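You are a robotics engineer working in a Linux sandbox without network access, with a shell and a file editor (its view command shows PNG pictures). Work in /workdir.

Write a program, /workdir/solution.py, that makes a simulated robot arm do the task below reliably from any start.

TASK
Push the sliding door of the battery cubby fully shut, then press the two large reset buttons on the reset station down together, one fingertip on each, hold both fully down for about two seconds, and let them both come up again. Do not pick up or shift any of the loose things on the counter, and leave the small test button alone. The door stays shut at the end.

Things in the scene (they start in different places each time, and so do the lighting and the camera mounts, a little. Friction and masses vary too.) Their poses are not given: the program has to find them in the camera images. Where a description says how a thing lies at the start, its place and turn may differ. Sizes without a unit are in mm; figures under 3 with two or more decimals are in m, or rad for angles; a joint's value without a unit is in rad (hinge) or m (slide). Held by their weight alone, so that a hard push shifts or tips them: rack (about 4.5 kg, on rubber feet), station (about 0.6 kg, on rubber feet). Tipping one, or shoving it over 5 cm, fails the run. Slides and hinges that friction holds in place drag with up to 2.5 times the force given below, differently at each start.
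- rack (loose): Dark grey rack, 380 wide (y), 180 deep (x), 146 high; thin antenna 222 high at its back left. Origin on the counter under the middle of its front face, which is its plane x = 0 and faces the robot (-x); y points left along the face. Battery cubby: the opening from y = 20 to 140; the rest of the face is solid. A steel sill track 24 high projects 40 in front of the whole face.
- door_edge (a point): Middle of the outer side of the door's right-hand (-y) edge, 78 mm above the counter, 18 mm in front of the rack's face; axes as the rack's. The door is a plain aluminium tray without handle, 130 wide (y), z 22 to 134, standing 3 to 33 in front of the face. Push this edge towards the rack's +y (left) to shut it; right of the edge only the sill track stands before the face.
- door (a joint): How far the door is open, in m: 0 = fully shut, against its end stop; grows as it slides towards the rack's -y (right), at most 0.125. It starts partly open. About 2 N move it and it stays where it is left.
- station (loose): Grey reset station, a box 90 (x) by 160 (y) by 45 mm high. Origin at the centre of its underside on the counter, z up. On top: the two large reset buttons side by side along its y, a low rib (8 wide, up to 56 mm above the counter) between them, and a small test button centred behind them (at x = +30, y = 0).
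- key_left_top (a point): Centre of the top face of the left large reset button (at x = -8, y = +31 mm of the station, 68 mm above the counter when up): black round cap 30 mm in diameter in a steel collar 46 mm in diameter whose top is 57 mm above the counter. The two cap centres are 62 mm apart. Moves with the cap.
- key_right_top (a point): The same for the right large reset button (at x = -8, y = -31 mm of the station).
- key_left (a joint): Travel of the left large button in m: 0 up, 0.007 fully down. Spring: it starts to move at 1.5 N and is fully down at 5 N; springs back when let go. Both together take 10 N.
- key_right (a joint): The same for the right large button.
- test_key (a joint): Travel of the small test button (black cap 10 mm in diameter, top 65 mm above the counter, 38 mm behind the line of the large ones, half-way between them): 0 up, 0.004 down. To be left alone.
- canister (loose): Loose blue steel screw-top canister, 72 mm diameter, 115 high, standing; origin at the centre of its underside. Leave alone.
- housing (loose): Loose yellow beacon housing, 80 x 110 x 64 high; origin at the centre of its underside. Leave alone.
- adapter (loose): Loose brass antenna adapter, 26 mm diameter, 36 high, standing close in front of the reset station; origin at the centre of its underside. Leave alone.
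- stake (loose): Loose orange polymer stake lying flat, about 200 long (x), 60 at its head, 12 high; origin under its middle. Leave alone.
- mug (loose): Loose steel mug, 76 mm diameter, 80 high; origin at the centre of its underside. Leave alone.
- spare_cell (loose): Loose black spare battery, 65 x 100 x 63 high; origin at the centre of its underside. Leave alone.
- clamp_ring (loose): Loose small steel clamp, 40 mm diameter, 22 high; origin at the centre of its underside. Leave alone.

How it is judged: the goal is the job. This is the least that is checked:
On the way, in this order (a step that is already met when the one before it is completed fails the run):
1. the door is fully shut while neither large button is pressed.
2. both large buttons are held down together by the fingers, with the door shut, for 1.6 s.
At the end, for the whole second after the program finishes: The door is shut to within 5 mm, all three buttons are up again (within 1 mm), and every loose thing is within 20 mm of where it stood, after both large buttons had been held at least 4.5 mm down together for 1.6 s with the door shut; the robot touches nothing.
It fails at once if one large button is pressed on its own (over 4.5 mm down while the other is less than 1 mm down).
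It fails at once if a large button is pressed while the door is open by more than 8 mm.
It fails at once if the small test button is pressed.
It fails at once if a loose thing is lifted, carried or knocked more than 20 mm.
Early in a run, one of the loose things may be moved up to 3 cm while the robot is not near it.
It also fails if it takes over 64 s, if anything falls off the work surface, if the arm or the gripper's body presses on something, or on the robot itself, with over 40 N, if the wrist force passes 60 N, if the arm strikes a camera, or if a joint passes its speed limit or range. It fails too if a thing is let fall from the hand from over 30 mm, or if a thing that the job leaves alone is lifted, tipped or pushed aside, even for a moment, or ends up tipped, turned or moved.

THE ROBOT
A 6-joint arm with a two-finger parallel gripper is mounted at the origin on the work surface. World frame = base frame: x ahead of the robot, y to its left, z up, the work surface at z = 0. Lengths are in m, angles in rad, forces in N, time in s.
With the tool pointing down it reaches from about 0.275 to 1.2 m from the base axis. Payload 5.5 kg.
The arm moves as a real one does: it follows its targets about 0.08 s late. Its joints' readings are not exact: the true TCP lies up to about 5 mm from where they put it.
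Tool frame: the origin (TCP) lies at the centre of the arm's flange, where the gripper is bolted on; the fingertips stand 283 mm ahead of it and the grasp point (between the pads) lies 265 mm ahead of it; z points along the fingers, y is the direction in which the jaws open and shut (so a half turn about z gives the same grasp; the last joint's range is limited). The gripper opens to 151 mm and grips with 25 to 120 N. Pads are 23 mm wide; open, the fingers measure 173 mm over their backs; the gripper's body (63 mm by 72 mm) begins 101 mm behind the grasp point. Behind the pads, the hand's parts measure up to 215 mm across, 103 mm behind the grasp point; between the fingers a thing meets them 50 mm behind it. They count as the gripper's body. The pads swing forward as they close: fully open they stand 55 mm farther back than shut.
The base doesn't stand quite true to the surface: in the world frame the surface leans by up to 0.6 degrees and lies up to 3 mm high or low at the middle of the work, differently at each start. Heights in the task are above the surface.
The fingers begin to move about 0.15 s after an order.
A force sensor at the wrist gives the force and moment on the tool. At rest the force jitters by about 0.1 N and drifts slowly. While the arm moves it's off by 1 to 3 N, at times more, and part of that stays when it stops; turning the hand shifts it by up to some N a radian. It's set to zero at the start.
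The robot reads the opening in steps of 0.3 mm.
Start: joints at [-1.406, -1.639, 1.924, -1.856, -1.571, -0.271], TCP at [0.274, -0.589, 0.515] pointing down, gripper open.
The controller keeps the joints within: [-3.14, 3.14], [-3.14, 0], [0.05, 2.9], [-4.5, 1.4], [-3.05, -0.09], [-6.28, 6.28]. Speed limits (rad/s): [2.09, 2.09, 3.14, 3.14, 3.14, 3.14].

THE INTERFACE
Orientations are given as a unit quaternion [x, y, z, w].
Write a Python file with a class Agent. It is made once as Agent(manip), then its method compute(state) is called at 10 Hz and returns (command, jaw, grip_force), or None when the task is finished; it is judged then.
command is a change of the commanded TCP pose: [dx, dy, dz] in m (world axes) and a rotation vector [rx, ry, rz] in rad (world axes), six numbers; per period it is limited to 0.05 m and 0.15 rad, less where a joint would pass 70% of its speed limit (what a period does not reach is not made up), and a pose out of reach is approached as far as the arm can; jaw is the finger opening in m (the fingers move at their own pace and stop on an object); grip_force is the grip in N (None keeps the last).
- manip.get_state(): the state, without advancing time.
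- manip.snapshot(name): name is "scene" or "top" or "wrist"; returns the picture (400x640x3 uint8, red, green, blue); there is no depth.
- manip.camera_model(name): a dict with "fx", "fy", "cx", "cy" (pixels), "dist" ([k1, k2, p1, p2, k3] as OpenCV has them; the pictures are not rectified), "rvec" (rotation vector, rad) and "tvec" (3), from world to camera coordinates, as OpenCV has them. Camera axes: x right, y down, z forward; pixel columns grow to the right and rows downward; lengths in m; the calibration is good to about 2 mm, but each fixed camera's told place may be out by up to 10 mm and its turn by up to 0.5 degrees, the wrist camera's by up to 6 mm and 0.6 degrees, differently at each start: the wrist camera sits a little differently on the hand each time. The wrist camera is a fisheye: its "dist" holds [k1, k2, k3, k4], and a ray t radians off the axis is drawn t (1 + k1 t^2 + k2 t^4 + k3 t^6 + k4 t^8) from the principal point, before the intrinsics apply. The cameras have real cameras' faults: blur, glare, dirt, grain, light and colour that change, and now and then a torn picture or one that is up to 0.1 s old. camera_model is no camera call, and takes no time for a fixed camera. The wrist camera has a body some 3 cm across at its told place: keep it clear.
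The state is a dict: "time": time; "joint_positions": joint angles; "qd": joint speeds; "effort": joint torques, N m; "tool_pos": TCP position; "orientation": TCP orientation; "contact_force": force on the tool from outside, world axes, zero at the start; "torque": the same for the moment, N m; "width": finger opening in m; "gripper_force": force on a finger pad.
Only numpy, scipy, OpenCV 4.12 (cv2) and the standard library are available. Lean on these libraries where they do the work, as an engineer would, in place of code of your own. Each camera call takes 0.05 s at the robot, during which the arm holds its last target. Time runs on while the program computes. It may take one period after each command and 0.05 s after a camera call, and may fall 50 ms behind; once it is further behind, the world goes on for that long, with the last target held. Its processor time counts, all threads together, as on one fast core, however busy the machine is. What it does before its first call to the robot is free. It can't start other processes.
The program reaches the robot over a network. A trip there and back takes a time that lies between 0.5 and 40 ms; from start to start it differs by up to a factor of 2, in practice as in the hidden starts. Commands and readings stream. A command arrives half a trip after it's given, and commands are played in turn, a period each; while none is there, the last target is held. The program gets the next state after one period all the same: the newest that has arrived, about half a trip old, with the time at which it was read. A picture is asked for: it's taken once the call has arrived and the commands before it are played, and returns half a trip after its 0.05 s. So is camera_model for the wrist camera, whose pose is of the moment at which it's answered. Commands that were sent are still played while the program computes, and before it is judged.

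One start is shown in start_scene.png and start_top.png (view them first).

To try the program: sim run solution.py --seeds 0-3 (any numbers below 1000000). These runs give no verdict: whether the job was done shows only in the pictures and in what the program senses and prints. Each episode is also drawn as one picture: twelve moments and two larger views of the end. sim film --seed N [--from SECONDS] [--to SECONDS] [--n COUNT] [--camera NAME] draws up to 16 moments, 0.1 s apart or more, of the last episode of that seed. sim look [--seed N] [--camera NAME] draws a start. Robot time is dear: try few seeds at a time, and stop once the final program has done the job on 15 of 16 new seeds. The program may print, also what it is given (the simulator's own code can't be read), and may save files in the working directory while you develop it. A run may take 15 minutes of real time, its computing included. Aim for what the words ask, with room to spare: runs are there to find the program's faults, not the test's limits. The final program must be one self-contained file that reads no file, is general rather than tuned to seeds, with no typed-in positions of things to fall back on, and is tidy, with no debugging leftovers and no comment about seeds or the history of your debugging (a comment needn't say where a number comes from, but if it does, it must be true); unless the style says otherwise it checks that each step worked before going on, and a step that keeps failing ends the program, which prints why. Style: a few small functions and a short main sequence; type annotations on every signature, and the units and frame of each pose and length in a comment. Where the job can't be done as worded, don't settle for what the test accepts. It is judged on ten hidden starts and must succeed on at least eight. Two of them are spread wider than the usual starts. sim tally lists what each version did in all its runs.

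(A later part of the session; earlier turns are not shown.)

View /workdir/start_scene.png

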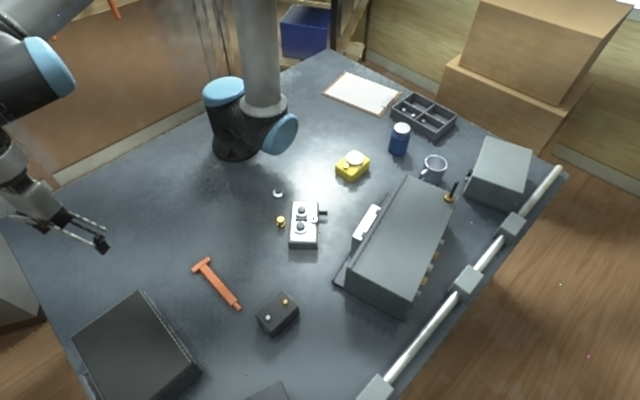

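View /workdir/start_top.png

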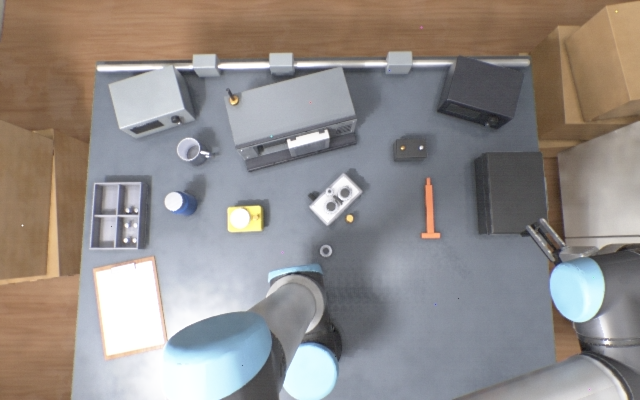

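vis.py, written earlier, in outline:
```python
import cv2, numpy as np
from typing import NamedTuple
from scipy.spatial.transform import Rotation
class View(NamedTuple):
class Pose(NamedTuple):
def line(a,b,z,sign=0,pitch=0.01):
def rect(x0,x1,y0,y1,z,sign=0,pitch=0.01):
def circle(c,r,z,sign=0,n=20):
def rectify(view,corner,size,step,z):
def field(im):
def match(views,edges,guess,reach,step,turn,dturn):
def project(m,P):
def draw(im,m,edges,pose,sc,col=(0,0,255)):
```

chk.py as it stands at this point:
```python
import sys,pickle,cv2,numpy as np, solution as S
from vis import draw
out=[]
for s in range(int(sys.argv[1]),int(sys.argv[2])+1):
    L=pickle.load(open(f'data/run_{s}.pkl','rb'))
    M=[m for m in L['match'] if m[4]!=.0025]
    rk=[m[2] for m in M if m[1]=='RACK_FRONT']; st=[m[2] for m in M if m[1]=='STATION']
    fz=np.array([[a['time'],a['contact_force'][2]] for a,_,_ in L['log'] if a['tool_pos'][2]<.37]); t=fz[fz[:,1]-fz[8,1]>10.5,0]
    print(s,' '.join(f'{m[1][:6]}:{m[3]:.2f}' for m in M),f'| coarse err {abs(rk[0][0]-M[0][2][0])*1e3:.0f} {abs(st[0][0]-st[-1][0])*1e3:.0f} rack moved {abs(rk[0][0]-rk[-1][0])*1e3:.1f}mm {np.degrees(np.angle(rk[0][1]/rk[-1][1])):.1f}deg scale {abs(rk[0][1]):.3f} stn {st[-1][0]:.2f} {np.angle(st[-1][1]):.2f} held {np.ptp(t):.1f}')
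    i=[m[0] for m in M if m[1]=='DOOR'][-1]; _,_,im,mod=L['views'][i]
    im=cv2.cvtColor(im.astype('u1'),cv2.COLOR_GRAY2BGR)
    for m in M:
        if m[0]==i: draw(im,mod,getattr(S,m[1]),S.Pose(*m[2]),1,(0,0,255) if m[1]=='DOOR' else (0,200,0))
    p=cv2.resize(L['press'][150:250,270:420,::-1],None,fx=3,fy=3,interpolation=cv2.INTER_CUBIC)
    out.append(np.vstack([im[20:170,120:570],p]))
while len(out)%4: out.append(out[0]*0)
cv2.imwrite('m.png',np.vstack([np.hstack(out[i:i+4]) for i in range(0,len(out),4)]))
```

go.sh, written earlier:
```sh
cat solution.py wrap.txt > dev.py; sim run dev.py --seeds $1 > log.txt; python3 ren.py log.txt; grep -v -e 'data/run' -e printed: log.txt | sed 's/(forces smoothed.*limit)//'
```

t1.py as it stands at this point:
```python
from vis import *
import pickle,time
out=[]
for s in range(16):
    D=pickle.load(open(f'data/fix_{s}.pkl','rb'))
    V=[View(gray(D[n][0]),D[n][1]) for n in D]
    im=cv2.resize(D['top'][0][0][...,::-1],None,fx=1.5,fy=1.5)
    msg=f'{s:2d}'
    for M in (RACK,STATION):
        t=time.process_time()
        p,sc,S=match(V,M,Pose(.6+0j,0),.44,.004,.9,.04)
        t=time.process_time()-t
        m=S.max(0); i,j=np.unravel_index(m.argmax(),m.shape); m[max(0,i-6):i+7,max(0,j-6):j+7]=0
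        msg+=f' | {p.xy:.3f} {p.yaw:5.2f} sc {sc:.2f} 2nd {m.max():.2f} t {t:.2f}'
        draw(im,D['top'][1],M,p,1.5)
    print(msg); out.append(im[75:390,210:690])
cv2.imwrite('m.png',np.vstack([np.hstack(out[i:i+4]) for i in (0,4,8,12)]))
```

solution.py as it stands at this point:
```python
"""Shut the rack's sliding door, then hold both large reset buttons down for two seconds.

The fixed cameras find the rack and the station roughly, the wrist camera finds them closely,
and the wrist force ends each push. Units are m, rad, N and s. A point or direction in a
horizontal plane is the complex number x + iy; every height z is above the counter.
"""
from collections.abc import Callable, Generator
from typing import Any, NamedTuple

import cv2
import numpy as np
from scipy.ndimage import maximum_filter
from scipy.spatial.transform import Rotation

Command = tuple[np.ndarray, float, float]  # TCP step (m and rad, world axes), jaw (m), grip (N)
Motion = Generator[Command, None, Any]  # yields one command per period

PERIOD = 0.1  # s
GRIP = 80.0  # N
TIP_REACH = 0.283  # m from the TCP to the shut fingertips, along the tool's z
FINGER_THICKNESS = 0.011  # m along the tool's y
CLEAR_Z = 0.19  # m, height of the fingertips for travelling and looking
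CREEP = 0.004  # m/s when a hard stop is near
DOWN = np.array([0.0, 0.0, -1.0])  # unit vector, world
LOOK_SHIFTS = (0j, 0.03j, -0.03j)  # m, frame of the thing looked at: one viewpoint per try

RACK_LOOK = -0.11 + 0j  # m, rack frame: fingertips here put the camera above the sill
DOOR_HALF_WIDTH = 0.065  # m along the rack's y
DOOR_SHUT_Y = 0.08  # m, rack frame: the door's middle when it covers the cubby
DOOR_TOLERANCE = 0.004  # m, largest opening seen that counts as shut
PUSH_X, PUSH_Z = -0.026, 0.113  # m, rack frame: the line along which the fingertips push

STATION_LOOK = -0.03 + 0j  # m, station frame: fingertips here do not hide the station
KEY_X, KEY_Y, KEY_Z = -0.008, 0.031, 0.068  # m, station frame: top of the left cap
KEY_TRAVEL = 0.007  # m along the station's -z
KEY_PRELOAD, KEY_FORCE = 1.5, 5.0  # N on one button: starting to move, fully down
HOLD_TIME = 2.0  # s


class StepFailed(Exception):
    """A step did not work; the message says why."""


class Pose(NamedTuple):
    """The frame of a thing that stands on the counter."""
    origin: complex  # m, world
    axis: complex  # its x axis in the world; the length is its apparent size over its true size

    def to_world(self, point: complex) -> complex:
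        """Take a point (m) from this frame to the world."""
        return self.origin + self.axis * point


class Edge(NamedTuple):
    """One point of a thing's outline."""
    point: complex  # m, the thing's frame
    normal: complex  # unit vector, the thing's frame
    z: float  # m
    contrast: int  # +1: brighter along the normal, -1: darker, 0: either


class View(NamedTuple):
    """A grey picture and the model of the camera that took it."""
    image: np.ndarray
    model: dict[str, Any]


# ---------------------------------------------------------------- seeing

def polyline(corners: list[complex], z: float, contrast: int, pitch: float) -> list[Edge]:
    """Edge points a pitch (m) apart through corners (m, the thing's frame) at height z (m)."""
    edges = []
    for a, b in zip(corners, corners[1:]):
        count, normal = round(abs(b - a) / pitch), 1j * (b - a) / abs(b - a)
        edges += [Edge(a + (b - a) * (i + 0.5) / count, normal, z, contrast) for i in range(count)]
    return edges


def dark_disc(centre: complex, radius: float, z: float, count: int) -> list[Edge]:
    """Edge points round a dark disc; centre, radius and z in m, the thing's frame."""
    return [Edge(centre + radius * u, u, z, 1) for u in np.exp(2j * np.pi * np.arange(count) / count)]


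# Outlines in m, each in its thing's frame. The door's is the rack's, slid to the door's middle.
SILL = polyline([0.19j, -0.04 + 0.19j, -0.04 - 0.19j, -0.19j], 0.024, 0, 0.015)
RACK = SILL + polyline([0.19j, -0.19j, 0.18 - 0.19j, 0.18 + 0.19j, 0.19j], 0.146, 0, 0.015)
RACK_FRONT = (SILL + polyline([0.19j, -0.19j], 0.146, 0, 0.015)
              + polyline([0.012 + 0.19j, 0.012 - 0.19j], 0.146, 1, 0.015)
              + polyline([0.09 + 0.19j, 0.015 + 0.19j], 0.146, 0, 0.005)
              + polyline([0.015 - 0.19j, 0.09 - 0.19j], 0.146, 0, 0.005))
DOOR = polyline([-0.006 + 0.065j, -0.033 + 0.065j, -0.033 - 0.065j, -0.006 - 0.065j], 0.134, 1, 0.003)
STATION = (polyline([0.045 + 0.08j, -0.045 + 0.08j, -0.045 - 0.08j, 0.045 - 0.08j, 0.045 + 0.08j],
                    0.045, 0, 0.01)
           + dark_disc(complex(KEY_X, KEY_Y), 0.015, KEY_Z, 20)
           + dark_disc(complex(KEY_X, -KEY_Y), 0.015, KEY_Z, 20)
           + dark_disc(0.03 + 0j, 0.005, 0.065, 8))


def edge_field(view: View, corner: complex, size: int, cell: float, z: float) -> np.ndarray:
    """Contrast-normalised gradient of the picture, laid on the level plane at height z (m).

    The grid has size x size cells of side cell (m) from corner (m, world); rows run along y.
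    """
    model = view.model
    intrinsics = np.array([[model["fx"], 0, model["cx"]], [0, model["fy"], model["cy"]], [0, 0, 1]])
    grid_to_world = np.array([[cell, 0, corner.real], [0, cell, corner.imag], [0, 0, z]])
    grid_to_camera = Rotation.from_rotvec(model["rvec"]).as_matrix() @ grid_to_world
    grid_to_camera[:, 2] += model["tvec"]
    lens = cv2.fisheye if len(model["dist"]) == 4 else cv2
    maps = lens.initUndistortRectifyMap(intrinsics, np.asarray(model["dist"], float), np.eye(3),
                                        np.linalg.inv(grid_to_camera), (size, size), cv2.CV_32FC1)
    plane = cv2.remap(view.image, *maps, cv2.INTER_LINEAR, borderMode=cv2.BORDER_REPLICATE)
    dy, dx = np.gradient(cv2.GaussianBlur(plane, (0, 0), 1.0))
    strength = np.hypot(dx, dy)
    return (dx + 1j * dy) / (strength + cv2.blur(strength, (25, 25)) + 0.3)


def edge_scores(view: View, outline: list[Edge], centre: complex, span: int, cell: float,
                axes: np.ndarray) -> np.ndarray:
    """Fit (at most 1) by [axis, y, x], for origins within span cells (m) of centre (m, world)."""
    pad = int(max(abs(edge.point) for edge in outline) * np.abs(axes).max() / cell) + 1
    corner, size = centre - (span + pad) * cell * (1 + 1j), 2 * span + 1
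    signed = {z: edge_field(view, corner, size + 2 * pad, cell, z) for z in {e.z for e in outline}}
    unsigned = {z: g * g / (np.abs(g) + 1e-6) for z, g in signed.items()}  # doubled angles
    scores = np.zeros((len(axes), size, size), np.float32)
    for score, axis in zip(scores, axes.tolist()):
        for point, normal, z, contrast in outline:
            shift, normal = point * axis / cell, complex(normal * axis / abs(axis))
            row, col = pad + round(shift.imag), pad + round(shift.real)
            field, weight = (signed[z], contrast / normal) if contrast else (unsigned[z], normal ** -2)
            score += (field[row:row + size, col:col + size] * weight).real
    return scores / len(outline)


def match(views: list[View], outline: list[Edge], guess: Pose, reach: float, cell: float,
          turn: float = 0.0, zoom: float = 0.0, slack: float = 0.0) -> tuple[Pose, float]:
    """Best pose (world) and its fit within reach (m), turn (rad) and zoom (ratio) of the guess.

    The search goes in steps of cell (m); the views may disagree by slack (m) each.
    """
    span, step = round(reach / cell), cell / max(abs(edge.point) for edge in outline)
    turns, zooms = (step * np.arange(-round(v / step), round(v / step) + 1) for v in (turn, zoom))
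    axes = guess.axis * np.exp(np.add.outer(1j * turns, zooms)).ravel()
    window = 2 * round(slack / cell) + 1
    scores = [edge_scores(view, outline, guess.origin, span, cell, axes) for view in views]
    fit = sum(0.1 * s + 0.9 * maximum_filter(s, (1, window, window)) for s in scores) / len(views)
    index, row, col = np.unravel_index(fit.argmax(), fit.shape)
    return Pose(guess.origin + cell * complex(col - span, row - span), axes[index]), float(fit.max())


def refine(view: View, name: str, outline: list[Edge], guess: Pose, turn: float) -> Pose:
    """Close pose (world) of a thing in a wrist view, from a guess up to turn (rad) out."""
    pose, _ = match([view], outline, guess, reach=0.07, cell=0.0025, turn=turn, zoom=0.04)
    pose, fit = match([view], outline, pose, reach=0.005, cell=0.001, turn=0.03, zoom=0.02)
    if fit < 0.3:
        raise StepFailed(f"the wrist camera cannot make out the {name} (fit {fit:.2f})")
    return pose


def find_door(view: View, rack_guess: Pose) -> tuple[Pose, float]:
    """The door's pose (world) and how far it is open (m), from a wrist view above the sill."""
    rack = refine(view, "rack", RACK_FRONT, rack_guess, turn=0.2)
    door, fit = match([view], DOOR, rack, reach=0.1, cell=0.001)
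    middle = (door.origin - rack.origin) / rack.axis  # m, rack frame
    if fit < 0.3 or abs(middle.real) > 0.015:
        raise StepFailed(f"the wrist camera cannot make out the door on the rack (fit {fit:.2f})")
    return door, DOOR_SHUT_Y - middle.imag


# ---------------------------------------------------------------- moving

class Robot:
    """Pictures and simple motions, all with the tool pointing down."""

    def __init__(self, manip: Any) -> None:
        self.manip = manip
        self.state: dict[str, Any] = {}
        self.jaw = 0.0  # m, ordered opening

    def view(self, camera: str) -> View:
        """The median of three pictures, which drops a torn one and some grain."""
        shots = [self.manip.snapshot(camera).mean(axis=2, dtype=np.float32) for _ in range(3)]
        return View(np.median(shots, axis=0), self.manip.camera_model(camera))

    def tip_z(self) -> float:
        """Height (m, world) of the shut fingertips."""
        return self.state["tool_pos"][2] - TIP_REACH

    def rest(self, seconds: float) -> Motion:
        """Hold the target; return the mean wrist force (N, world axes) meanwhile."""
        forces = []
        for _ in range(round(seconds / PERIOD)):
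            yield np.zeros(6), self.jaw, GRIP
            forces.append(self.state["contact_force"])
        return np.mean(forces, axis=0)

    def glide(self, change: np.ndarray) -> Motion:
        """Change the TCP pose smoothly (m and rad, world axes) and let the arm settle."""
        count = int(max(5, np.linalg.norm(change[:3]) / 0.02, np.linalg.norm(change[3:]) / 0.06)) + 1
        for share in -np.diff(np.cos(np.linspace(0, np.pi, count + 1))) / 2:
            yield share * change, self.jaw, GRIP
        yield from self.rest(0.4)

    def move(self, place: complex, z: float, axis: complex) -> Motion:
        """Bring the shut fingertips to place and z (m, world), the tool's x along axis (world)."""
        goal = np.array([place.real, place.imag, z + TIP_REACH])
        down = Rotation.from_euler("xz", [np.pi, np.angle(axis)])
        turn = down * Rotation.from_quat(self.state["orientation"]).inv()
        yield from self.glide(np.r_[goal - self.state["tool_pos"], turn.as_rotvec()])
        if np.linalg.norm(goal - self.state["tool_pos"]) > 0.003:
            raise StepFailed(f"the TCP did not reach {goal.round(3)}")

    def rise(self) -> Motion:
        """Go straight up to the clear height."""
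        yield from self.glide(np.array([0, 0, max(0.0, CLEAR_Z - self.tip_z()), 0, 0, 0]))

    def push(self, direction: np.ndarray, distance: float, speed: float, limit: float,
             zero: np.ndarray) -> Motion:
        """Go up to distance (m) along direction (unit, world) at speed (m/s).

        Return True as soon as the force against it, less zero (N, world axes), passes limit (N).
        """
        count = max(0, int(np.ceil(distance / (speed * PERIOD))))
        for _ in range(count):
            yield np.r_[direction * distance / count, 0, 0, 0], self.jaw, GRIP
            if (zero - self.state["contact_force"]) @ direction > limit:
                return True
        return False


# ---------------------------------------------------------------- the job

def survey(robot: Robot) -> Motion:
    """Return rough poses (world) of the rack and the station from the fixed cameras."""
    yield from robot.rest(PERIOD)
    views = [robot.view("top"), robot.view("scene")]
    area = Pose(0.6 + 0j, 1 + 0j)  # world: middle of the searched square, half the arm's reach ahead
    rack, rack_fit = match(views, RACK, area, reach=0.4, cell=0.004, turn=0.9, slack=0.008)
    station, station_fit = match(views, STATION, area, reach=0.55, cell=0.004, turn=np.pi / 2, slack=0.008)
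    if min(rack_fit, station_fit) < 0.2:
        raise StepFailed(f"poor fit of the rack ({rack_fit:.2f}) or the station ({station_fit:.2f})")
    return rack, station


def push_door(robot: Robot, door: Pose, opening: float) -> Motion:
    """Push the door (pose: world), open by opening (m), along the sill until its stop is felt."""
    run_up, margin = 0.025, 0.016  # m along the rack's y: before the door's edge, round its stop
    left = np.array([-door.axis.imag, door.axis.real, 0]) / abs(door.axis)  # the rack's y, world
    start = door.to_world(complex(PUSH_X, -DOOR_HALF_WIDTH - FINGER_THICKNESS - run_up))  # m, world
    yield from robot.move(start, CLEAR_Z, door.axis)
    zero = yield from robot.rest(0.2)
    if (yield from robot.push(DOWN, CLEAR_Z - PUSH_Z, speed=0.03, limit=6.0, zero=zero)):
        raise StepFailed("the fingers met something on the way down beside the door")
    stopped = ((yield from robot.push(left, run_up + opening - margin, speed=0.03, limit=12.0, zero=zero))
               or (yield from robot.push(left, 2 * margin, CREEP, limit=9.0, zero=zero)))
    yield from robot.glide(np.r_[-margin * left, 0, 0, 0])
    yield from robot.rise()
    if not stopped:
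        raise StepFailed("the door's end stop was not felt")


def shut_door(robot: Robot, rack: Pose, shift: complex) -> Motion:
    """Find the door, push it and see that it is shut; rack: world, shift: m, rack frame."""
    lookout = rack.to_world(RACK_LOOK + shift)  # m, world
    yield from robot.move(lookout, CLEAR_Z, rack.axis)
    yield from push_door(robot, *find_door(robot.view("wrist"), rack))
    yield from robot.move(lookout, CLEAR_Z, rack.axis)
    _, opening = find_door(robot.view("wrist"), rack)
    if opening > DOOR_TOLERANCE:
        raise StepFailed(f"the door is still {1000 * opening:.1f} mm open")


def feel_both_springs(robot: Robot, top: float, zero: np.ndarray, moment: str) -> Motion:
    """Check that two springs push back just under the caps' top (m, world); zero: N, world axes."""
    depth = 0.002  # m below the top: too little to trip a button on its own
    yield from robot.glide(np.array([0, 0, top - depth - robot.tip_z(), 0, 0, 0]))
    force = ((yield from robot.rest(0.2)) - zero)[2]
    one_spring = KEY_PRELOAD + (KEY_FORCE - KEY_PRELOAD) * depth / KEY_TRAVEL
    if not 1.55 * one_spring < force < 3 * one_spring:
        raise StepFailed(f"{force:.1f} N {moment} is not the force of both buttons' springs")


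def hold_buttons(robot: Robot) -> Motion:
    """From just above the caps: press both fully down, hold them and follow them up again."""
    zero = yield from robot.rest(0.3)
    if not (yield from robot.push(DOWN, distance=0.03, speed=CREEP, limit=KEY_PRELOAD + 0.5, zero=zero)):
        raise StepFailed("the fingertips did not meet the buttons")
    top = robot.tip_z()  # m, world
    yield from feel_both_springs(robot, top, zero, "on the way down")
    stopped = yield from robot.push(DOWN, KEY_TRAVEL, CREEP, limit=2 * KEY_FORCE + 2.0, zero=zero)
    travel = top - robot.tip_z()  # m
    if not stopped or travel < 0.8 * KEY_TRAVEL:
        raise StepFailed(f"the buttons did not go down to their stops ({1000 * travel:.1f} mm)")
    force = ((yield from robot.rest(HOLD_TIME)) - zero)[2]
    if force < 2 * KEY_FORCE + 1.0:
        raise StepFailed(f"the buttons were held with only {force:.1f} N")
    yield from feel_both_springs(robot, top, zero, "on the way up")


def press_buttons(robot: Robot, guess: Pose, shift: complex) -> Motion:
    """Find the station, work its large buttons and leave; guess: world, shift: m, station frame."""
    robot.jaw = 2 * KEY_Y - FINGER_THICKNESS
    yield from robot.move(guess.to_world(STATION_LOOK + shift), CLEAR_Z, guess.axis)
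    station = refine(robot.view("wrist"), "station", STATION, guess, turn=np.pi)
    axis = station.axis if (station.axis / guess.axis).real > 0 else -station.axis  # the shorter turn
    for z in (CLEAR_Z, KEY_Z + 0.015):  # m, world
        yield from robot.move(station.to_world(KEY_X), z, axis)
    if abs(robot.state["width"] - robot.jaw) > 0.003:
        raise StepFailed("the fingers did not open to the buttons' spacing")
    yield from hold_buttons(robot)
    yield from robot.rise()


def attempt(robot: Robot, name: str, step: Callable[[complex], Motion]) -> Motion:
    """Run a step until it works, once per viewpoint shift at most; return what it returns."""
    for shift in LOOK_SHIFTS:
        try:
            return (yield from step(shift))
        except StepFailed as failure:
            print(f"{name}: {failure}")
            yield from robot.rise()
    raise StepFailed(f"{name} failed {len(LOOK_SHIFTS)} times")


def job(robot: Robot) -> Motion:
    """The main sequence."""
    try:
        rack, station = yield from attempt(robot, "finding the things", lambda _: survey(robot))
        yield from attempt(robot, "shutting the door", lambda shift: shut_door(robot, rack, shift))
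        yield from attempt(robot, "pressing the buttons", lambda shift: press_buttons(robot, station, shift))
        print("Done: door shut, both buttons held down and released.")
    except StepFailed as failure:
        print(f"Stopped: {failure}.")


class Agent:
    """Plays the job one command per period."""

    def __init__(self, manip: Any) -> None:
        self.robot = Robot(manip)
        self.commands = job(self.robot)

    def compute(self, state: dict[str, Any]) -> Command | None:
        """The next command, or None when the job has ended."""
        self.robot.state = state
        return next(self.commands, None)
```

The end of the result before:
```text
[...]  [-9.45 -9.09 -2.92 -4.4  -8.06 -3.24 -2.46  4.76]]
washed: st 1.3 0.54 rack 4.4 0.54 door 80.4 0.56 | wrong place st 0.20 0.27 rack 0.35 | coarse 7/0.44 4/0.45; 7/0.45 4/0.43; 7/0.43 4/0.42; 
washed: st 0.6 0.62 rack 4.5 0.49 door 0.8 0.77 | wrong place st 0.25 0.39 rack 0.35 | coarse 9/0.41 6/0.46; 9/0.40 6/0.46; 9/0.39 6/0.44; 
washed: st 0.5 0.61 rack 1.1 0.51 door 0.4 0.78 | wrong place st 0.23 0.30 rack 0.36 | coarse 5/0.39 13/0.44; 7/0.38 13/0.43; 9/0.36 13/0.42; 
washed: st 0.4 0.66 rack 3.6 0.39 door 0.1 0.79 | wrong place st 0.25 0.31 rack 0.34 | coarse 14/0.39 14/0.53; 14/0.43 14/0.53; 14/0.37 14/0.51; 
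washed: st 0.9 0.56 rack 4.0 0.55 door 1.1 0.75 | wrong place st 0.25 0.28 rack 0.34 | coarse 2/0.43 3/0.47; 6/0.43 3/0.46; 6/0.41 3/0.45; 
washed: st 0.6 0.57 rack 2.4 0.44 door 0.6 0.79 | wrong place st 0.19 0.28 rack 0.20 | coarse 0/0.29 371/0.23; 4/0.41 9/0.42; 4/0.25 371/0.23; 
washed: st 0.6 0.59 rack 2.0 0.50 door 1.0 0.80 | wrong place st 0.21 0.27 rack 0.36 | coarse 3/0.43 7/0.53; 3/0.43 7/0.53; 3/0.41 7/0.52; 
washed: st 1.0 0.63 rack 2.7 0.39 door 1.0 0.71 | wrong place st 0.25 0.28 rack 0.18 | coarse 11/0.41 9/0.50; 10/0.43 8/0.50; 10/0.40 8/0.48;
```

```bash
cd /workdir; cat > t6.py <<'E'
exec(open('t5.py').read().split('for n,M')[0])
import time
for n,M in dict(u10=SILL+sides+rim(0,0)+rim(.010,0),u9=SILL+sides+rim(0,0)+rim(.009,0),front=SILL+sides+rim(0,0)).items():
    S.RACK_FRONT=M; r=[]
    for L in Ls:
        g=Pose(*L['match'][0][2]); R=[refine(V(L,i),'',M,g,.2) for i in (2,3)]
        a,b=[match([V(L,i)],DOOR,k,.1,.001)[0] for i,k in zip((2,3),R)]
        tr=np.angle((b.origin-a.origin)/1j); m=(b.origin-R[1].origin)/R[1].axis
        r.append([np.degrees(np.angle(a.axis/b.axis)),np.degrees(np.angle(a.axis)-tr),80-m.imag*1e3,m.real*1e3])
    print(n); print(np.array(r).T)
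rng=np.random.default_rng(0)
def bad(v): return View(np.clip(cv2.GaussianBlur(v.image,(0,0),1)*.35+185+rng.normal(0,2,v.image.shape),0,255).astype('f4'),v.model)
for L in Ls:
    st=Pose(*L['match'][-1][2]); c=.005; n=110; ax=np.exp(1j*np.arange(-1.57,1.57,c/.088)); t=time.process_time()
    sc=[edge_scores(v,STATION,.6+0j,n,c,ax) for v in (V(L,0),V(L,1),V(L,3),bad(V(L,0)))]
    sc=[.1*s+.9*maximum_filter(s,(1,5,5)) for s in sc]; t=(time.process_time()-t)/4
    Y,X=np.mgrid[-n:n+1,-n:n+1]*c; near=abs(X+.6+1j*Y-st.origin)<.04
    for idx in ([0,1],[0,1,2],[3,1],[3,1,2]):
        m=np.mean([sc[i] for i in idx],0).max(0); print(idx,f'{m[near].max():.2f}/{m[~near].max():.2f}',end='  ')
    print(f'{t:.2f}s/view')
E
python3 t6.py
```

```text
u10
[[-1.23 -0.55  0.    0.27 -0.27  0.    0.   -0.14]
 [-1.28 -0.14  0.32 -0.28 -0.46  0.54  0.07  0.64]
 [ 0.59 -0.97 -1.11 -0.7  -0.63 -2.16 -1.38 -1.65]
 [-2.48 -0.43 -1.76 -3.77 -1.78 -1.65 -2.46 -2.53]]
u9
[[-1.1  -0.27  0.   -0.14 -0.55  0.   -0.14 -0.27]
 [-1.08 -0.41  0.32  0.   -0.58  0.54  0.3   1.99]
 [ 0.59 -1.34 -1.11 -1.31 -1.01 -2.16 -1.38 -1.65]
 [-2.48 -3.25 -1.76  5.13 -0.44 -1.65 -2.46 -2.53]]
front
[[-0.27 -0.   -0.14  0.27 -0.55 -0.41 -0.14 -1.1 ]
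 [-0.51  0.14  0.32  0.94 -0.29  1.03 -0.61  0.17]
 [ 0.78 -1.35 -1.9  -0.84 -0.64 -2.16 -0.45 -1.65]
 [-2.47  0.19 -1.29  1.97  0.69 -1.65 -0.23 -2.53]]
[0, 1] 0.46/0.28  [0, 1, 2] 0.46/0.28  [3, 1] 0.45/0.28  [3, 1, 2] 0.46/0.28  0.33s/view
[0, 1] 0.47/0.25  [0, 1, 2] 0.48/0.24  [3, 1] 0.45/0.24  [3, 1, 2] 0.46/0.23  0.30s/view
[0, 1] 0.44/0.26  [0, 1, 2] 0.46/0.25  [3, 1] 0.44/0.25  [3, 1, 2] 0.46/0.25  0.29s/view
[0, 1] 0.52/0.28  [0, 1, 2] 0.49/0.25  [3, 1] 0.50/0.27  [3, 1, 2] 0.48/0.24  0.31s/view
[0, 1] 0.47/0.27  [0, 1, 2] 0.43/0.28  [3, 1] 0.46/0.28  [3, 1, 2] 0.42/0.27  0.29s/view
[0, 1] 0.41/0.24  [0, 1, 2] 0.40/0.23  [3, 1] 0.20/0.23  [3, 1, 2] 0.27/0.20  0.31s/view
[0, 1] 0.51/0.24  [0, 1, 2] 0.48/0.23  [3, 1] 0.51/0.24  [3, 1, 2] 0.48/0.22  0.30s/view
[0, 1] 0.50/0.30  [0, 1, 2] 0.51/0.28  [3, 1] 0.48/0.29  [3, 1, 2] 0.50/0.27  0.30s/view
```

```bash
cd /workdir; cat > ed.py <<'E'
s=open('solution.py').read()
def rep(a,b):
    global s
    assert s.count(a)==1,a
    s=s.replace(a,b)
rep('''              + polyline([0.012 + 0.19j, 0.012 - 0.19j], 0.146, 1, 0.015)\n''','')
rep('STATION_LOOK = -0.03','STATION_LOOK = -0.02')
rep('CLEAR_Z = 0.19 ','MIN_RADIUS = 0.275  # m from the base axis: the nearest the tool reaches\nCLEAR_Z = 0.19 ')
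rep('''def refine(view: View, name: str, outline: list[Edge], guess: Pose, turn: float) -> Pose:''',
'''def locate(views: list[View], name: str, outline: list[Edge], turn: float) -> Pose:
    """Rough pose (world) of a thing anywhere ahead of the robot, turned by up to turn (rad)."""
    middle = Pose(0.6 + 0j, 1 + 0j)  # m, world: centre of the search, at half the arm's reach
    pose, fit = match(views, outline, middle, reach=0.55, cell=0.005, turn=turn, slack=0.01)
    if fit < 0.22:
        raise StepFailed(f"the cameras cannot find the {name} (fit {fit:.2f})")
    return pose


def refine(view: View, name: str, outline: list[Edge], guess: Pose, turn: float, min_fit: float) -> Pose:''')
rep('    if fit < 0.3:\n','    if fit < min_fit:\n')
rep('rack_guess, turn=0.2)','rack_guess, turn=0.2, min_fit=0.3)')
rep('if fit < 0.3 or abs(middle.real) > 0.015','if fit < 0.6 or abs(middle.real) > 0.02')
rep('''        goal = np.array([place.real''','''        if abs(place) < MIN_RADIUS:
            raise StepFailed("the goal is too near the robot's base")
        goal = np.array([place.real''')
a=s.index('def survey'); b=s.index('def push_door')
s=s[:a]+'''def survey(robot: Robot) -> Motion:
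    """Return the fixed cameras' views, before the arm hides things, and the rack's rough pose (world)."""
    yield from robot.rest(PERIOD)
    views = [robot.view("top"), robot.view("scene")]
    return views, locate(views, "rack", RACK, turn=0.9)


'''+s[b:]
rep('left, 2 * margin,','left, 2.5 * margin,')
rep('''    yield from robot.glide(np.array([0, 0, top - depth - robot.tip_z(), 0, 0, 0]))
    force = ((yield from robot.rest(0.2)) - zero)[2]
    one_spring = KEY_PRELOAD + (KEY_FORCE - KEY_PRELOAD) * depth / KEY_TRAVEL
''','''    one_spring = KEY_PRELOAD + (KEY_FORCE - KEY_PRELOAD) * depth / KEY_TRAVEL  # N at that depth
    drop = robot.tip_z() - (top - depth)  # m along the world's -z
    yield from robot.push(np.sign(drop) * DOWN, abs(drop), CREEP, limit=3 * one_spring, zero=zero)
    yield from robot.rest(0.2)
    force = ((yield from robot.rest(0.3)) - zero)[2]
''')
rep('KEY_TRAVEL, CREEP, limit','KEY_TRAVEL, 0.7 * CREEP, limit')
rep('''def press_buttons(robot: Robot, guess: Pose, shift: complex) -> Motion:
    """Find the station, work its large buttons and leave; guess: world, shift: m, station frame."""
''','''def press_buttons(robot: Robot, views: list[View], shift: complex) -> Motion:
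    """Find the station, work its large buttons and leave; shift: m, station frame."""
    guess = locate([*views, robot.view("wrist")], "station", STATION, turn=np.pi / 2)  # world
''')
rep('guess, turn=np.pi)','guess, turn=np.pi, min_fit=0.43)  # world')
rep('''rack, station = yield from attempt(robot, "finding the things"''','''views, rack = yield from attempt(robot, "finding the rack"''')
rep('press_buttons(robot, station, shift)','press_buttons(robot, views, shift)')
rep('''z + TIP_REACH])
''','''z + TIP_REACH])  # m, world: the TCP
''')
open('solution.py','w').write(s)
E
python3 ed.py; cat solution.py; cat > t7.py <<'E'
import pickle,numpy as np,time
from solution import *
from vis import gray
for s in range(16):
    D=pickle.load(open(f'data/fix_{s}.pkl','rb')); V=[View(gray(D[n][0]),D[n][1]) for n in D]
    p,f=match(V,RACK,Pose(.6+0j,1+0j),.55,.005,.9,0,.01); print(s,f'{p.origin:.3f} {np.angle(p.axis):.2f} {f:.2f}')
E
python3 t7.py; bash go.sh 100-103; python3 chk.py 100 103
```

View /workdir/m.png

```text
"""Shut the rack's sliding door, then hold both large reset buttons down for two seconds.

The fixed cameras find the rack and the station roughly, the wrist camera finds them closely,
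and the wrist force ends each push. Units are m, rad, N and s. A point or direction in a
horizontal plane is the complex number x + iy; every height z is above the counter.
"""
from collections.abc import Callable, Generator
from typing import Any, NamedTuple

import cv2
import numpy as np
from scipy.ndimage import maximum_filter
from scipy.spatial.transform import Rotation

Command = tuple[np.ndarray, float, float]  # TCP step (m and rad, world axes), jaw (m), grip (N)
Motion = Generator[Command, None, Any]  # yields one command per period

PERIOD = 0.1  # s
GRIP = 80.0  # N
TIP_REACH = 0.283  # m from the TCP to the shut fingertips, along the tool's z
FINGER_THICKNESS = 0.011  # m along the tool's y
MIN_RADIUS = 0.275  # m from the base axis: the nearest the tool reaches
CLEAR_Z = 0.19  # m, height of the fingertips for travelling and looking
CREEP = 0.004  # m/s when a hard stop is near
DOWN = np.array([0.0, 0.0, -1.0])  # unit vector, world
LOOK_SHIFTS = (0j, 0.03j, -0.03j)  # m, frame of the thing looked at: one viewpoint per try

RACK_LOOK = -0.11 + 0j  # m, rack frame: fingertips here put the camera above the sill
DOOR_HALF_WIDTH = 0.065  # m along the rack's y
DOOR_SHUT_Y = 0.08  # m, rack frame: the door's middle when it covers the cubby
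DOOR_TOLERANCE = 0.004  # m, largest opening seen that counts as shut
PUSH_X, PUSH_Z = -0.026, 0.113  # m, rack frame: the line along which the fingertips push

STATION_LOOK = -0.02 + 0j  # m, station frame: fingertips here do not hide the station
KEY_X, KEY_Y, KEY_Z = -0.008, 0.031, 0.068  # m, station frame: top of the left cap
KEY_TRAVEL = 0.007  # m along the station's -z
KEY_PRELOAD, KEY_FORCE = 1.5, 5.0  # N on one button: starting to move, fully down
HOLD_TIME = 2.0  # s


class StepFailed(Exception):
    """A step did not work; the message says why."""


class Pose(NamedTuple):
    """The frame of a thing that stands on the counter."""
    origin: complex  # m, world
    axis: complex  # its x axis in the world; the length is its apparent size over its true size

    def to_world(self, point: complex) -> complex:
        """Take a point (m) from this frame to the world."""
        return self.origin + self.axis * point


class Edge(NamedTuple):
    """One point of a thing's outline."""
    point: complex  # m, the thing's frame
    normal: complex  # unit vector, the thing's frame
    z: float  # m
    contrast: int  # +1: brighter along the normal, -1: darker, 0: either


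class View(NamedTuple):
    """A grey picture and the model of the camera that took it."""
    image: np.ndarray
    model: dict[str, Any]


# ---------------------------------------------------------------- seeing

def polyline(corners: list[complex], z: float, contrast: int, pitch: float) -> list[Edge]:
    """Edge points a pitch (m) apart through corners (m, the thing's frame) at height z (m)."""
    edges = []
    for a, b in zip(corners, corners[1:]):
        count, normal = round(abs(b - a) / pitch), 1j * (b - a) / abs(b - a)
        edges += [Edge(a + (b - a) * (i + 0.5) / count, normal, z, contrast) for i in range(count)]
    return edges


def dark_disc(centre: complex, radius: float, z: float, count: int) -> list[Edge]:
    """Edge points round a dark disc; centre, radius and z in m, the thing's frame."""
    return [Edge(centre + radius * u, u, z, 1) for u in np.exp(2j * np.pi * np.arange(count) / count)]


# Outlines in m, each in its thing's frame. The door's is the rack's, slid to the door's middle.
SILL = polyline([0.19j, -0.04 + 0.19j, -0.04 - 0.19j, -0.19j], 0.024, 0, 0.015)
RACK = SILL + polyline([0.19j, -0.19j, 0.18 - 0.19j, 0.18 + 0.19j, 0.19j], 0.146, 0, 0.015)
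RACK_FRONT = (SILL + polyline([0.19j, -0.19j], 0.146, 0, 0.015)
              + polyline([0.09 + 0.19j, 0.015 + 0.19j], 0.146, 0, 0.005)
              + polyline([0.015 - 0.19j, 0.09 - 0.19j], 0.146, 0, 0.005))
DOOR = polyline([-0.006 + 0.065j, -0.033 + 0.065j, -0.033 - 0.065j, -0.006 - 0.065j], 0.134, 1, 0.003)
STATION = (polyline([0.045 + 0.08j, -0.045 + 0.08j, -0.045 - 0.08j, 0.045 - 0.08j, 0.045 + 0.08j],
                    0.045, 0, 0.01)
           + dark_disc(complex(KEY_X, KEY_Y), 0.015, KEY_Z, 20)
           + dark_disc(complex(KEY_X, -KEY_Y), 0.015, KEY_Z, 20)
           + dark_disc(0.03 + 0j, 0.005, 0.065, 8))


def edge_field(view: View, corner: complex, size: int, cell: float, z: float) -> np.ndarray:
    """Contrast-normalised gradient of the picture, laid on the level plane at height z (m).

    The grid has size x size cells of side cell (m) from corner (m, world); rows run along y.
    """
    model = view.model
    intrinsics = np.array([[model["fx"], 0, model["cx"]], [0, model["fy"], model["cy"]], [0, 0, 1]])
    grid_to_world = np.array([[cell, 0, corner.real], [0, cell, corner.imag], [0, 0, z]])
    grid_to_camera = Rotation.from_rotvec(model["rvec"]).as_matrix() @ grid_to_world
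    grid_to_camera[:, 2] += model["tvec"]
    lens = cv2.fisheye if len(model["dist"]) == 4 else cv2
    maps = lens.initUndistortRectifyMap(intrinsics, np.asarray(model["dist"], float), np.eye(3),
                                        np.linalg.inv(grid_to_camera), (size, size), cv2.CV_32FC1)
    plane = cv2.remap(view.image, *maps, cv2.INTER_LINEAR, borderMode=cv2.BORDER_REPLICATE)
    dy, dx = np.gradient(cv2.GaussianBlur(plane, (0, 0), 1.0))
    strength = np.hypot(dx, dy)
    return (dx + 1j * dy) / (strength + cv2.blur(strength, (25, 25)) + 0.3)


def edge_scores(view: View, outline: list[Edge], centre: complex, span: int, cell: float,
                axes: np.ndarray) -> np.ndarray:
    """Fit (at most 1) by [axis, y, x], for origins within span cells (m) of centre (m, world)."""
    pad = int(max(abs(edge.point) for edge in outline) * np.abs(axes).max() / cell) + 1
    corner, size = centre - (span + pad) * cell * (1 + 1j), 2 * span + 1
    signed = {z: edge_field(view, corner, size + 2 * pad, cell, z) for z in {e.z for e in outline}}
    unsigned = {z: g * g / (np.abs(g) + 1e-6) for z, g in signed.items()}  # doubled angles
    scores = np.zeros((len(axes), size, size), np.float32)
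    for score, axis in zip(scores, axes.tolist()):
        for point, normal, z, contrast in outline:
            shift, normal = point * axis / cell, complex(normal * axis / abs(axis))
            row, col = pad + round(shift.imag), pad + round(shift.real)
            field, weight = (signed[z], contrast / normal) if contrast else (unsigned[z], normal ** -2)
            score += (field[row:row + size, col:col + size] * weight).real
    return scores / len(outline)


def match(views: list[View], outline: list[Edge], guess: Pose, reach: float, cell: float,
          turn: float = 0.0, zoom: float = 0.0, slack: float = 0.0) -> tuple[Pose, float]:
    """Best pose (world) and its fit within reach (m), turn (rad) and zoom (ratio) of the guess.

    The search goes in steps of cell (m); the views may disagree by slack (m) each.
    """
    span, step = round(reach / cell), cell / max(abs(edge.point) for edge in outline)
    turns, zooms = (step * np.arange(-round(v / step), round(v / step) + 1) for v in (turn, zoom))
    axes = guess.axis * np.exp(np.add.outer(1j * turns, zooms)).ravel()
    window = 2 * round(slack / cell) + 1
    scores = [edge_scores(view, outline, guess.origin, span, cell, axes) for view in views]
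    fit = sum(0.1 * s + 0.9 * maximum_filter(s, (1, window, window)) for s in scores) / len(views)
    index, row, col = np.unravel_index(fit.argmax(), fit.shape)
    return Pose(guess.origin + cell * complex(col - span, row - span), axes[index]), float(fit.max())


def locate(views: list[View], name: str, outline: list[Edge], turn: float) -> Pose:
    """Rough pose (world) of a thing anywhere ahead of the robot, turned by up to turn (rad)."""
    middle = Pose(0.6 + 0j, 1 + 0j)  # m, world: centre of the search, at half the arm's reach
    pose, fit = match(views, outline, middle, reach=0.55, cell=0.005, turn=turn, slack=0.01)
    if fit < 0.22:
        raise StepFailed(f"the cameras cannot find the {name} (fit {fit:.2f})")
    return pose


def refine(view: View, name: str, outline: list[Edge], guess: Pose, turn: float, min_fit: float) -> Pose:
    """Close pose (world) of a thing in a wrist view, from a guess up to turn (rad) out."""
    pose, _ = match([view], outline, guess, reach=0.07, cell=0.0025, turn=turn, zoom=0.04)
    pose, fit = match([view], outline, pose, reach=0.005, cell=0.001, turn=0.03, zoom=0.02)
    if fit < min_fit:
        raise StepFailed(f"the wrist camera cannot make out the {name} (fit {fit:.2f})")
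    return pose


def find_door(view: View, rack_guess: Pose) -> tuple[Pose, float]:
    """The door's pose (world) and how far it is open (m), from a wrist view above the sill."""
    rack = refine(view, "rack", RACK_FRONT, rack_guess, turn=0.2, min_fit=0.3)
    door, fit = match([view], DOOR, rack, reach=0.1, cell=0.001)
    middle = (door.origin - rack.origin) / rack.axis  # m, rack frame
    if fit < 0.6 or abs(middle.real) > 0.02:
        raise StepFailed(f"the wrist camera cannot make out the door on the rack (fit {fit:.2f})")
    return door, DOOR_SHUT_Y - middle.imag


# ---------------------------------------------------------------- moving

class Robot:
    """Pictures and simple motions, all with the tool pointing down."""

    def __init__(self, manip: Any) -> None:
        self.manip = manip
        self.state: dict[str, Any] = {}
        self.jaw = 0.0  # m, ordered opening

    def view(self, camera: str) -> View:
        """The median of three pictures, which drops a torn one and some grain."""
        shots = [self.manip.snapshot(camera).mean(axis=2, dtype=np.float32) for _ in range(3)]
        return View(np.median(shots, axis=0), self.manip.camera_model(camera))

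    def tip_z(self) -> float:
        """Height (m, world) of the shut fingertips."""
        return self.state["tool_pos"][2] - TIP_REACH

    def rest(self, seconds: float) -> Motion:
        """Hold the target; return the mean wrist force (N, world axes) meanwhile."""
        forces = []
        for _ in range(round(seconds / PERIOD)):
            yield np.zeros(6), self.jaw, GRIP
            forces.append(self.state["contact_force"])
        return np.mean(forces, axis=0)

    def glide(self, change: np.ndarray) -> Motion:
        """Change the TCP pose smoothly (m and rad, world axes) and let the arm settle."""
        count = int(max(5, np.linalg.norm(change[:3]) / 0.02, np.linalg.norm(change[3:]) / 0.06)) + 1
        for share in -np.diff(np.cos(np.linspace(0, np.pi, count + 1))) / 2:
            yield share * change, self.jaw, GRIP
        yield from self.rest(0.4)

    def move(self, place: complex, z: float, axis: complex) -> Motion:
        """Bring the shut fingertips to place and z (m, world), the tool's x along axis (world)."""
        if abs(place) < MIN_RADIUS:
            raise StepFailed("the goal is too near the robot's base")
        goal = np.array([place.real, place.imag, z + TIP_REACH])  # m, world: the TCP
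        down = Rotation.from_euler("xz", [np.pi, np.angle(axis)])
        turn = down * Rotation.from_quat(self.state["orientation"]).inv()
        yield from self.glide(np.r_[goal - self.state["tool_pos"], turn.as_rotvec()])
        if np.linalg.norm(goal - self.state["tool_pos"]) > 0.003:
            raise StepFailed(f"the TCP did not reach {goal.round(3)}")

    def rise(self) -> Motion:
        """Go straight up to the clear height."""
        yield from self.glide(np.array([0, 0, max(0.0, CLEAR_Z - self.tip_z()), 0, 0, 0]))

    def push(self, direction: np.ndarray, distance: float, speed: float, limit: float,
             zero: np.ndarray) -> Motion:
        """Go up to distance (m) along direction (unit, world) at speed (m/s).

        Return True as soon as the force against it, less zero (N, world axes), passes limit (N).
        """
        count = max(0, int(np.ceil(distance / (speed * PERIOD))))
        for _ in range(count):
            yield np.r_[direction * distance / count, 0, 0, 0], self.jaw, GRIP
            if (zero - self.state["contact_force"]) @ direction > limit:
                return True
        return False


# ---------------------------------------------------------------- the job

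def survey(robot: Robot) -> Motion:
    """Return the fixed cameras' views, before the arm hides things, and the rack's rough pose (world)."""
    yield from robot.rest(PERIOD)
    views = [robot.view("top"), robot.view("scene")]
    return views, locate(views, "rack", RACK, turn=0.9)


def push_door(robot: Robot, door: Pose, opening: float) -> Motion:
    """Push the door (pose: world), open by opening (m), along the sill until its stop is felt."""
    run_up, margin = 0.025, 0.016  # m along the rack's y: before the door's edge, round its stop
    left = np.array([-door.axis.imag, door.axis.real, 0]) / abs(door.axis)  # the rack's y, world
    start = door.to_world(complex(PUSH_X, -DOOR_HALF_WIDTH - FINGER_THICKNESS - run_up))  # m, world
    yield from robot.move(start, CLEAR_Z, door.axis)
    zero = yield from robot.rest(0.2)
    if (yield from robot.push(DOWN, CLEAR_Z - PUSH_Z, speed=0.03, limit=6.0, zero=zero)):
        raise StepFailed("the fingers met something on the way down beside the door")
    stopped = ((yield from robot.push(left, run_up + opening - margin, speed=0.03, limit=12.0, zero=zero))
               or (yield from robot.push(left, 2.5 * margin, CREEP, limit=9.0, zero=zero)))
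    yield from robot.glide(np.r_[-margin * left, 0, 0, 0])
    yield from robot.rise()
    if not stopped:
        raise StepFailed("the door's end stop was not felt")


def shut_door(robot: Robot, rack: Pose, shift: complex) -> Motion:
    """Find the door, push it and see that it is shut; rack: world, shift: m, rack frame."""
    lookout = rack.to_world(RACK_LOOK + shift)  # m, world
    yield from robot.move(lookout, CLEAR_Z, rack.axis)
    yield from push_door(robot, *find_door(robot.view("wrist"), rack))
    yield from robot.move(lookout, CLEAR_Z, rack.axis)
    _, opening = find_door(robot.view("wrist"), rack)
    if opening > DOOR_TOLERANCE:
        raise StepFailed(f"the door is still {1000 * opening:.1f} mm open")


def feel_both_springs(robot: Robot, top: float, zero: np.ndarray, moment: str) -> Motion:
    """Check that two springs push back just under the caps' top (m, world); zero: N, world axes."""
    depth = 0.002  # m below the top: too little to trip a button on its own
    one_spring = KEY_PRELOAD + (KEY_FORCE - KEY_PRELOAD) * depth / KEY_TRAVEL  # N at that depth
    drop = robot.tip_z() - (top - depth)  # m along the world's -z
    yield from robot.push(np.sign(drop) * DOWN, abs(drop), CREEP, limit=3 * one_spring, zero=zero)
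    yield from robot.rest(0.2)
    force = ((yield from robot.rest(0.3)) - zero)[2]
    if not 1.55 * one_spring < force < 3 * one_spring:
        raise StepFailed(f"{force:.1f} N {moment} is not the force of both buttons' springs")


def hold_buttons(robot: Robot) -> Motion:
    """From just above the caps: press both fully down, hold them and follow them up again."""
    zero = yield from robot.rest(0.3)
    if not (yield from robot.push(DOWN, distance=0.03, speed=CREEP, limit=KEY_PRELOAD + 0.5, zero=zero)):
        raise StepFailed("the fingertips did not meet the buttons")
    top = robot.tip_z()  # m, world
    yield from feel_both_springs(robot, top, zero, "on the way down")
    stopped = yield from robot.push(DOWN, KEY_TRAVEL, 0.7 * CREEP, limit=2 * KEY_FORCE + 2.0, zero=zero)
    travel = top - robot.tip_z()  # m
    if not stopped or travel < 0.8 * KEY_TRAVEL:
        raise StepFailed(f"the buttons did not go down to their stops ({1000 * travel:.1f} mm)")
    force = ((yield from robot.rest(HOLD_TIME)) - zero)[2]
    if force < 2 * KEY_FORCE + 1.0:
        raise StepFailed(f"the buttons were held with only {force:.1f} N")
    yield from feel_both_springs(robot, top, zero, "on the way up")


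def press_buttons(robot: Robot, views: list[View], shift: complex) -> Motion:
    """Find the station, work its large buttons and leave; shift: m, station frame."""
    guess = locate([*views, robot.view("wrist")], "station", STATION, turn=np.pi / 2)  # world
    robot.jaw = 2 * KEY_Y - FINGER_THICKNESS
    yield from robot.move(guess.to_world(STATION_LOOK + shift), CLEAR_Z, guess.axis)
    station = refine(robot.view("wrist"), "station", STATION, guess, turn=np.pi, min_fit=0.43)  # world
    axis = station.axis if (station.axis / guess.axis).real > 0 else -station.axis  # the shorter turn
    for z in (CLEAR_Z, KEY_Z + 0.015):  # m, world
        yield from robot.move(station.to_world(KEY_X), z, axis)
    if abs(robot.state["width"] - robot.jaw) > 0.003:
        raise StepFailed("the fingers did not open to the buttons' spacing")
    yield from hold_buttons(robot)
    yield from robot.rise()


def attempt(robot: Robot, name: str, step: Callable[[complex], Motion]) -> Motion:
    """Run a step until it works, once per viewpoint shift at most; return what it returns."""
    for shift in LOOK_SHIFTS:
        try:
            return (yield from step(shift))
        except StepFailed as failure:
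            print(f"{name}: {failure}")
            yield from robot.rise()
    raise StepFailed(f"{name} failed {len(LOOK_SHIFTS)} times")


def job(robot: Robot) -> Motion:
    """The main sequence."""
    try:
        views, rack = yield from attempt(robot, "finding the rack", lambda _: survey(robot))
        yield from attempt(robot, "shutting the door", lambda shift: shut_door(robot, rack, shift))
        yield from attempt(robot, "pressing the buttons", lambda shift: press_buttons(robot, views, shift))
        print("Done: door shut, both buttons held down and released.")
    except StepFailed as failure:
        print(f"Stopped: {failure}.")


class Agent:
    """Plays the job one command per period."""

    def __init__(self, manip: Any) -> None:
        self.robot = Robot(manip)
        self.commands = job(self.robot)

    def compute(self, state: dict[str, Any]) -> Command | None:
        """The next command, or None when the job has ended."""
        self.robot.state = state
        return next(self.commands, None)
0 0.625+0.085j -0.23 0.45
1 0.585+0.175j 0.00 0.43
2 0.680-0.040j 0.18 0.40
3 0.600-0.010j -0.27 0.49
4 0.665+0.105j -0.21 0.51
5 0.635+0.165j 0.00 0.53
6 0.635-0.025j -0.04 0.46
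7 0.655+0.065j 0.19 0.44
8 0.610+0.075j 0.29 0.40
9 0.600+0.010j 0.19 0.44
10 0.640+0.030j -0.39 0.45
11 0.500-0.085j 0.14 0.40
12 0.660+0.135j 0.00 0.46
13 0.610+0.075j 0.06 0.43
14 0.590-0.100j 0.21 0.42
15 0.620-0.050j -0.08 0.45
seed 100: ran (42.53 s, 3.01 s of it while the program computed)
  peaks : {'wrist_N': 19.94, 'joint_speed': 0.32}
    opening 113.4
    push stop at 21.5 of 40 [ -5.6 -11.5   0.5]
    opening -1.1
    push stop at 17.1 of 30 [-1.3  1.2  2.7]
    on the way down 5.2
    push stop at 4.8 of 7 [-6.4  5.  16.2]
    on the way up 4.8
    Done: door shut, both buttons held down and released.
seed 101: ran (41.06 s, 2.52 s of it while the program computed)
  peaks : {'wrist_N': 18.95, 'joint_speed': 0.3}
    opening 71.7
    push stop at 21.4 of 40 [ -1.6 -10.9  -1.9]
    opening -1.3
    push stop at 18.0 of 30 [-0.9  0.6  3.1]
    on the way down 5.5
    push stop at 4.5 of 7 [-4.7  4.8 14. ]
    on the way up 5.4
    Done: door shut, both buttons held down and released.
seed 102: ran (42.39 s, 2.67 s of it while the program computed)
  peaks : {'wrist_N': 25.31, 'joint_speed': 0.36}
    opening 96.7
    push stop at 15.7 of 40 [ -4.1 -11.9   2.6]
    opening -0.9
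    push stop at 20.3 of 30 [-0.9  1.   2.7]
    on the way down 5.0
    push stop at 4.5 of 7 [-4.5  7.6 17.6]
    on the way up 5.3
    Done: door shut, both buttons held down and released.
seed 103: ran (42.21 s, 2.81 s of it while the program computed)
  peaks : {'wrist_N': 24.79, 'joint_speed': 0.3}
    opening 107.5
    push stop at 20.9 of 40 [ -1.6 -10.7  -2.3]
    opening 0.2
    push stop at 19.5 of 30 [-0.9  1.   2.8]
    on the way down 5.2
    push stop at 4.8 of 7 [-6.1  5.8 17.2]
    on the way up 5.2
    Done: door shut, both buttons held down and released.
seed 100 drawn, picture: /workdir/pics/film_32_100.png
seed 101 drawn, picture: /workdir/pics/film_32_101.png
seed 102 drawn, picture: /workdir/pics/film_32_102.png
seed 103 drawn, picture: /workdir/pics/film_32_103.png
4 run
100 RACK:0.45 RACK_F:0.64 DOOR:0.81 RACK_F:0.64 DOOR:0.82 STATIO:0.46 STATIO:0.62 | coarse err 4 3 rack moved 1.0mm -0.7deg scale 0.993 stn 0.46-0.21j -0.20 held 2.1
101 RACK:0.45 RACK_F:0.65 DOOR:0.82 RACK_F:0.64 DOOR:0.81 STATIO:0.49 STATIO:0.70 | coarse err 9 5 rack moved 0.5mm 0.0deg scale 0.995 stn 0.48-0.27j 0.36 held 2.1
102 RACK:0.48 RACK_F:0.61 DOOR:0.83 RACK_F:0.63 DOOR:0.83 STATIO:0.47 STATIO:0.67 | coarse err 7 6 rack moved 0.0mm 0.1deg scale 0.965 stn 0.35-0.31j 0.11 held 2.3
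103 RACK:0.38 RACK_F:0.61 DOOR:0.81 RACK_F:0.58 DOOR:0.78 STATIO:0.46 STATIO:0.63 | coarse err 13 5 rack moved 3.0mm 1.1deg scale 0.981 stn 0.46-0.26j -0.17 held 2.3
```

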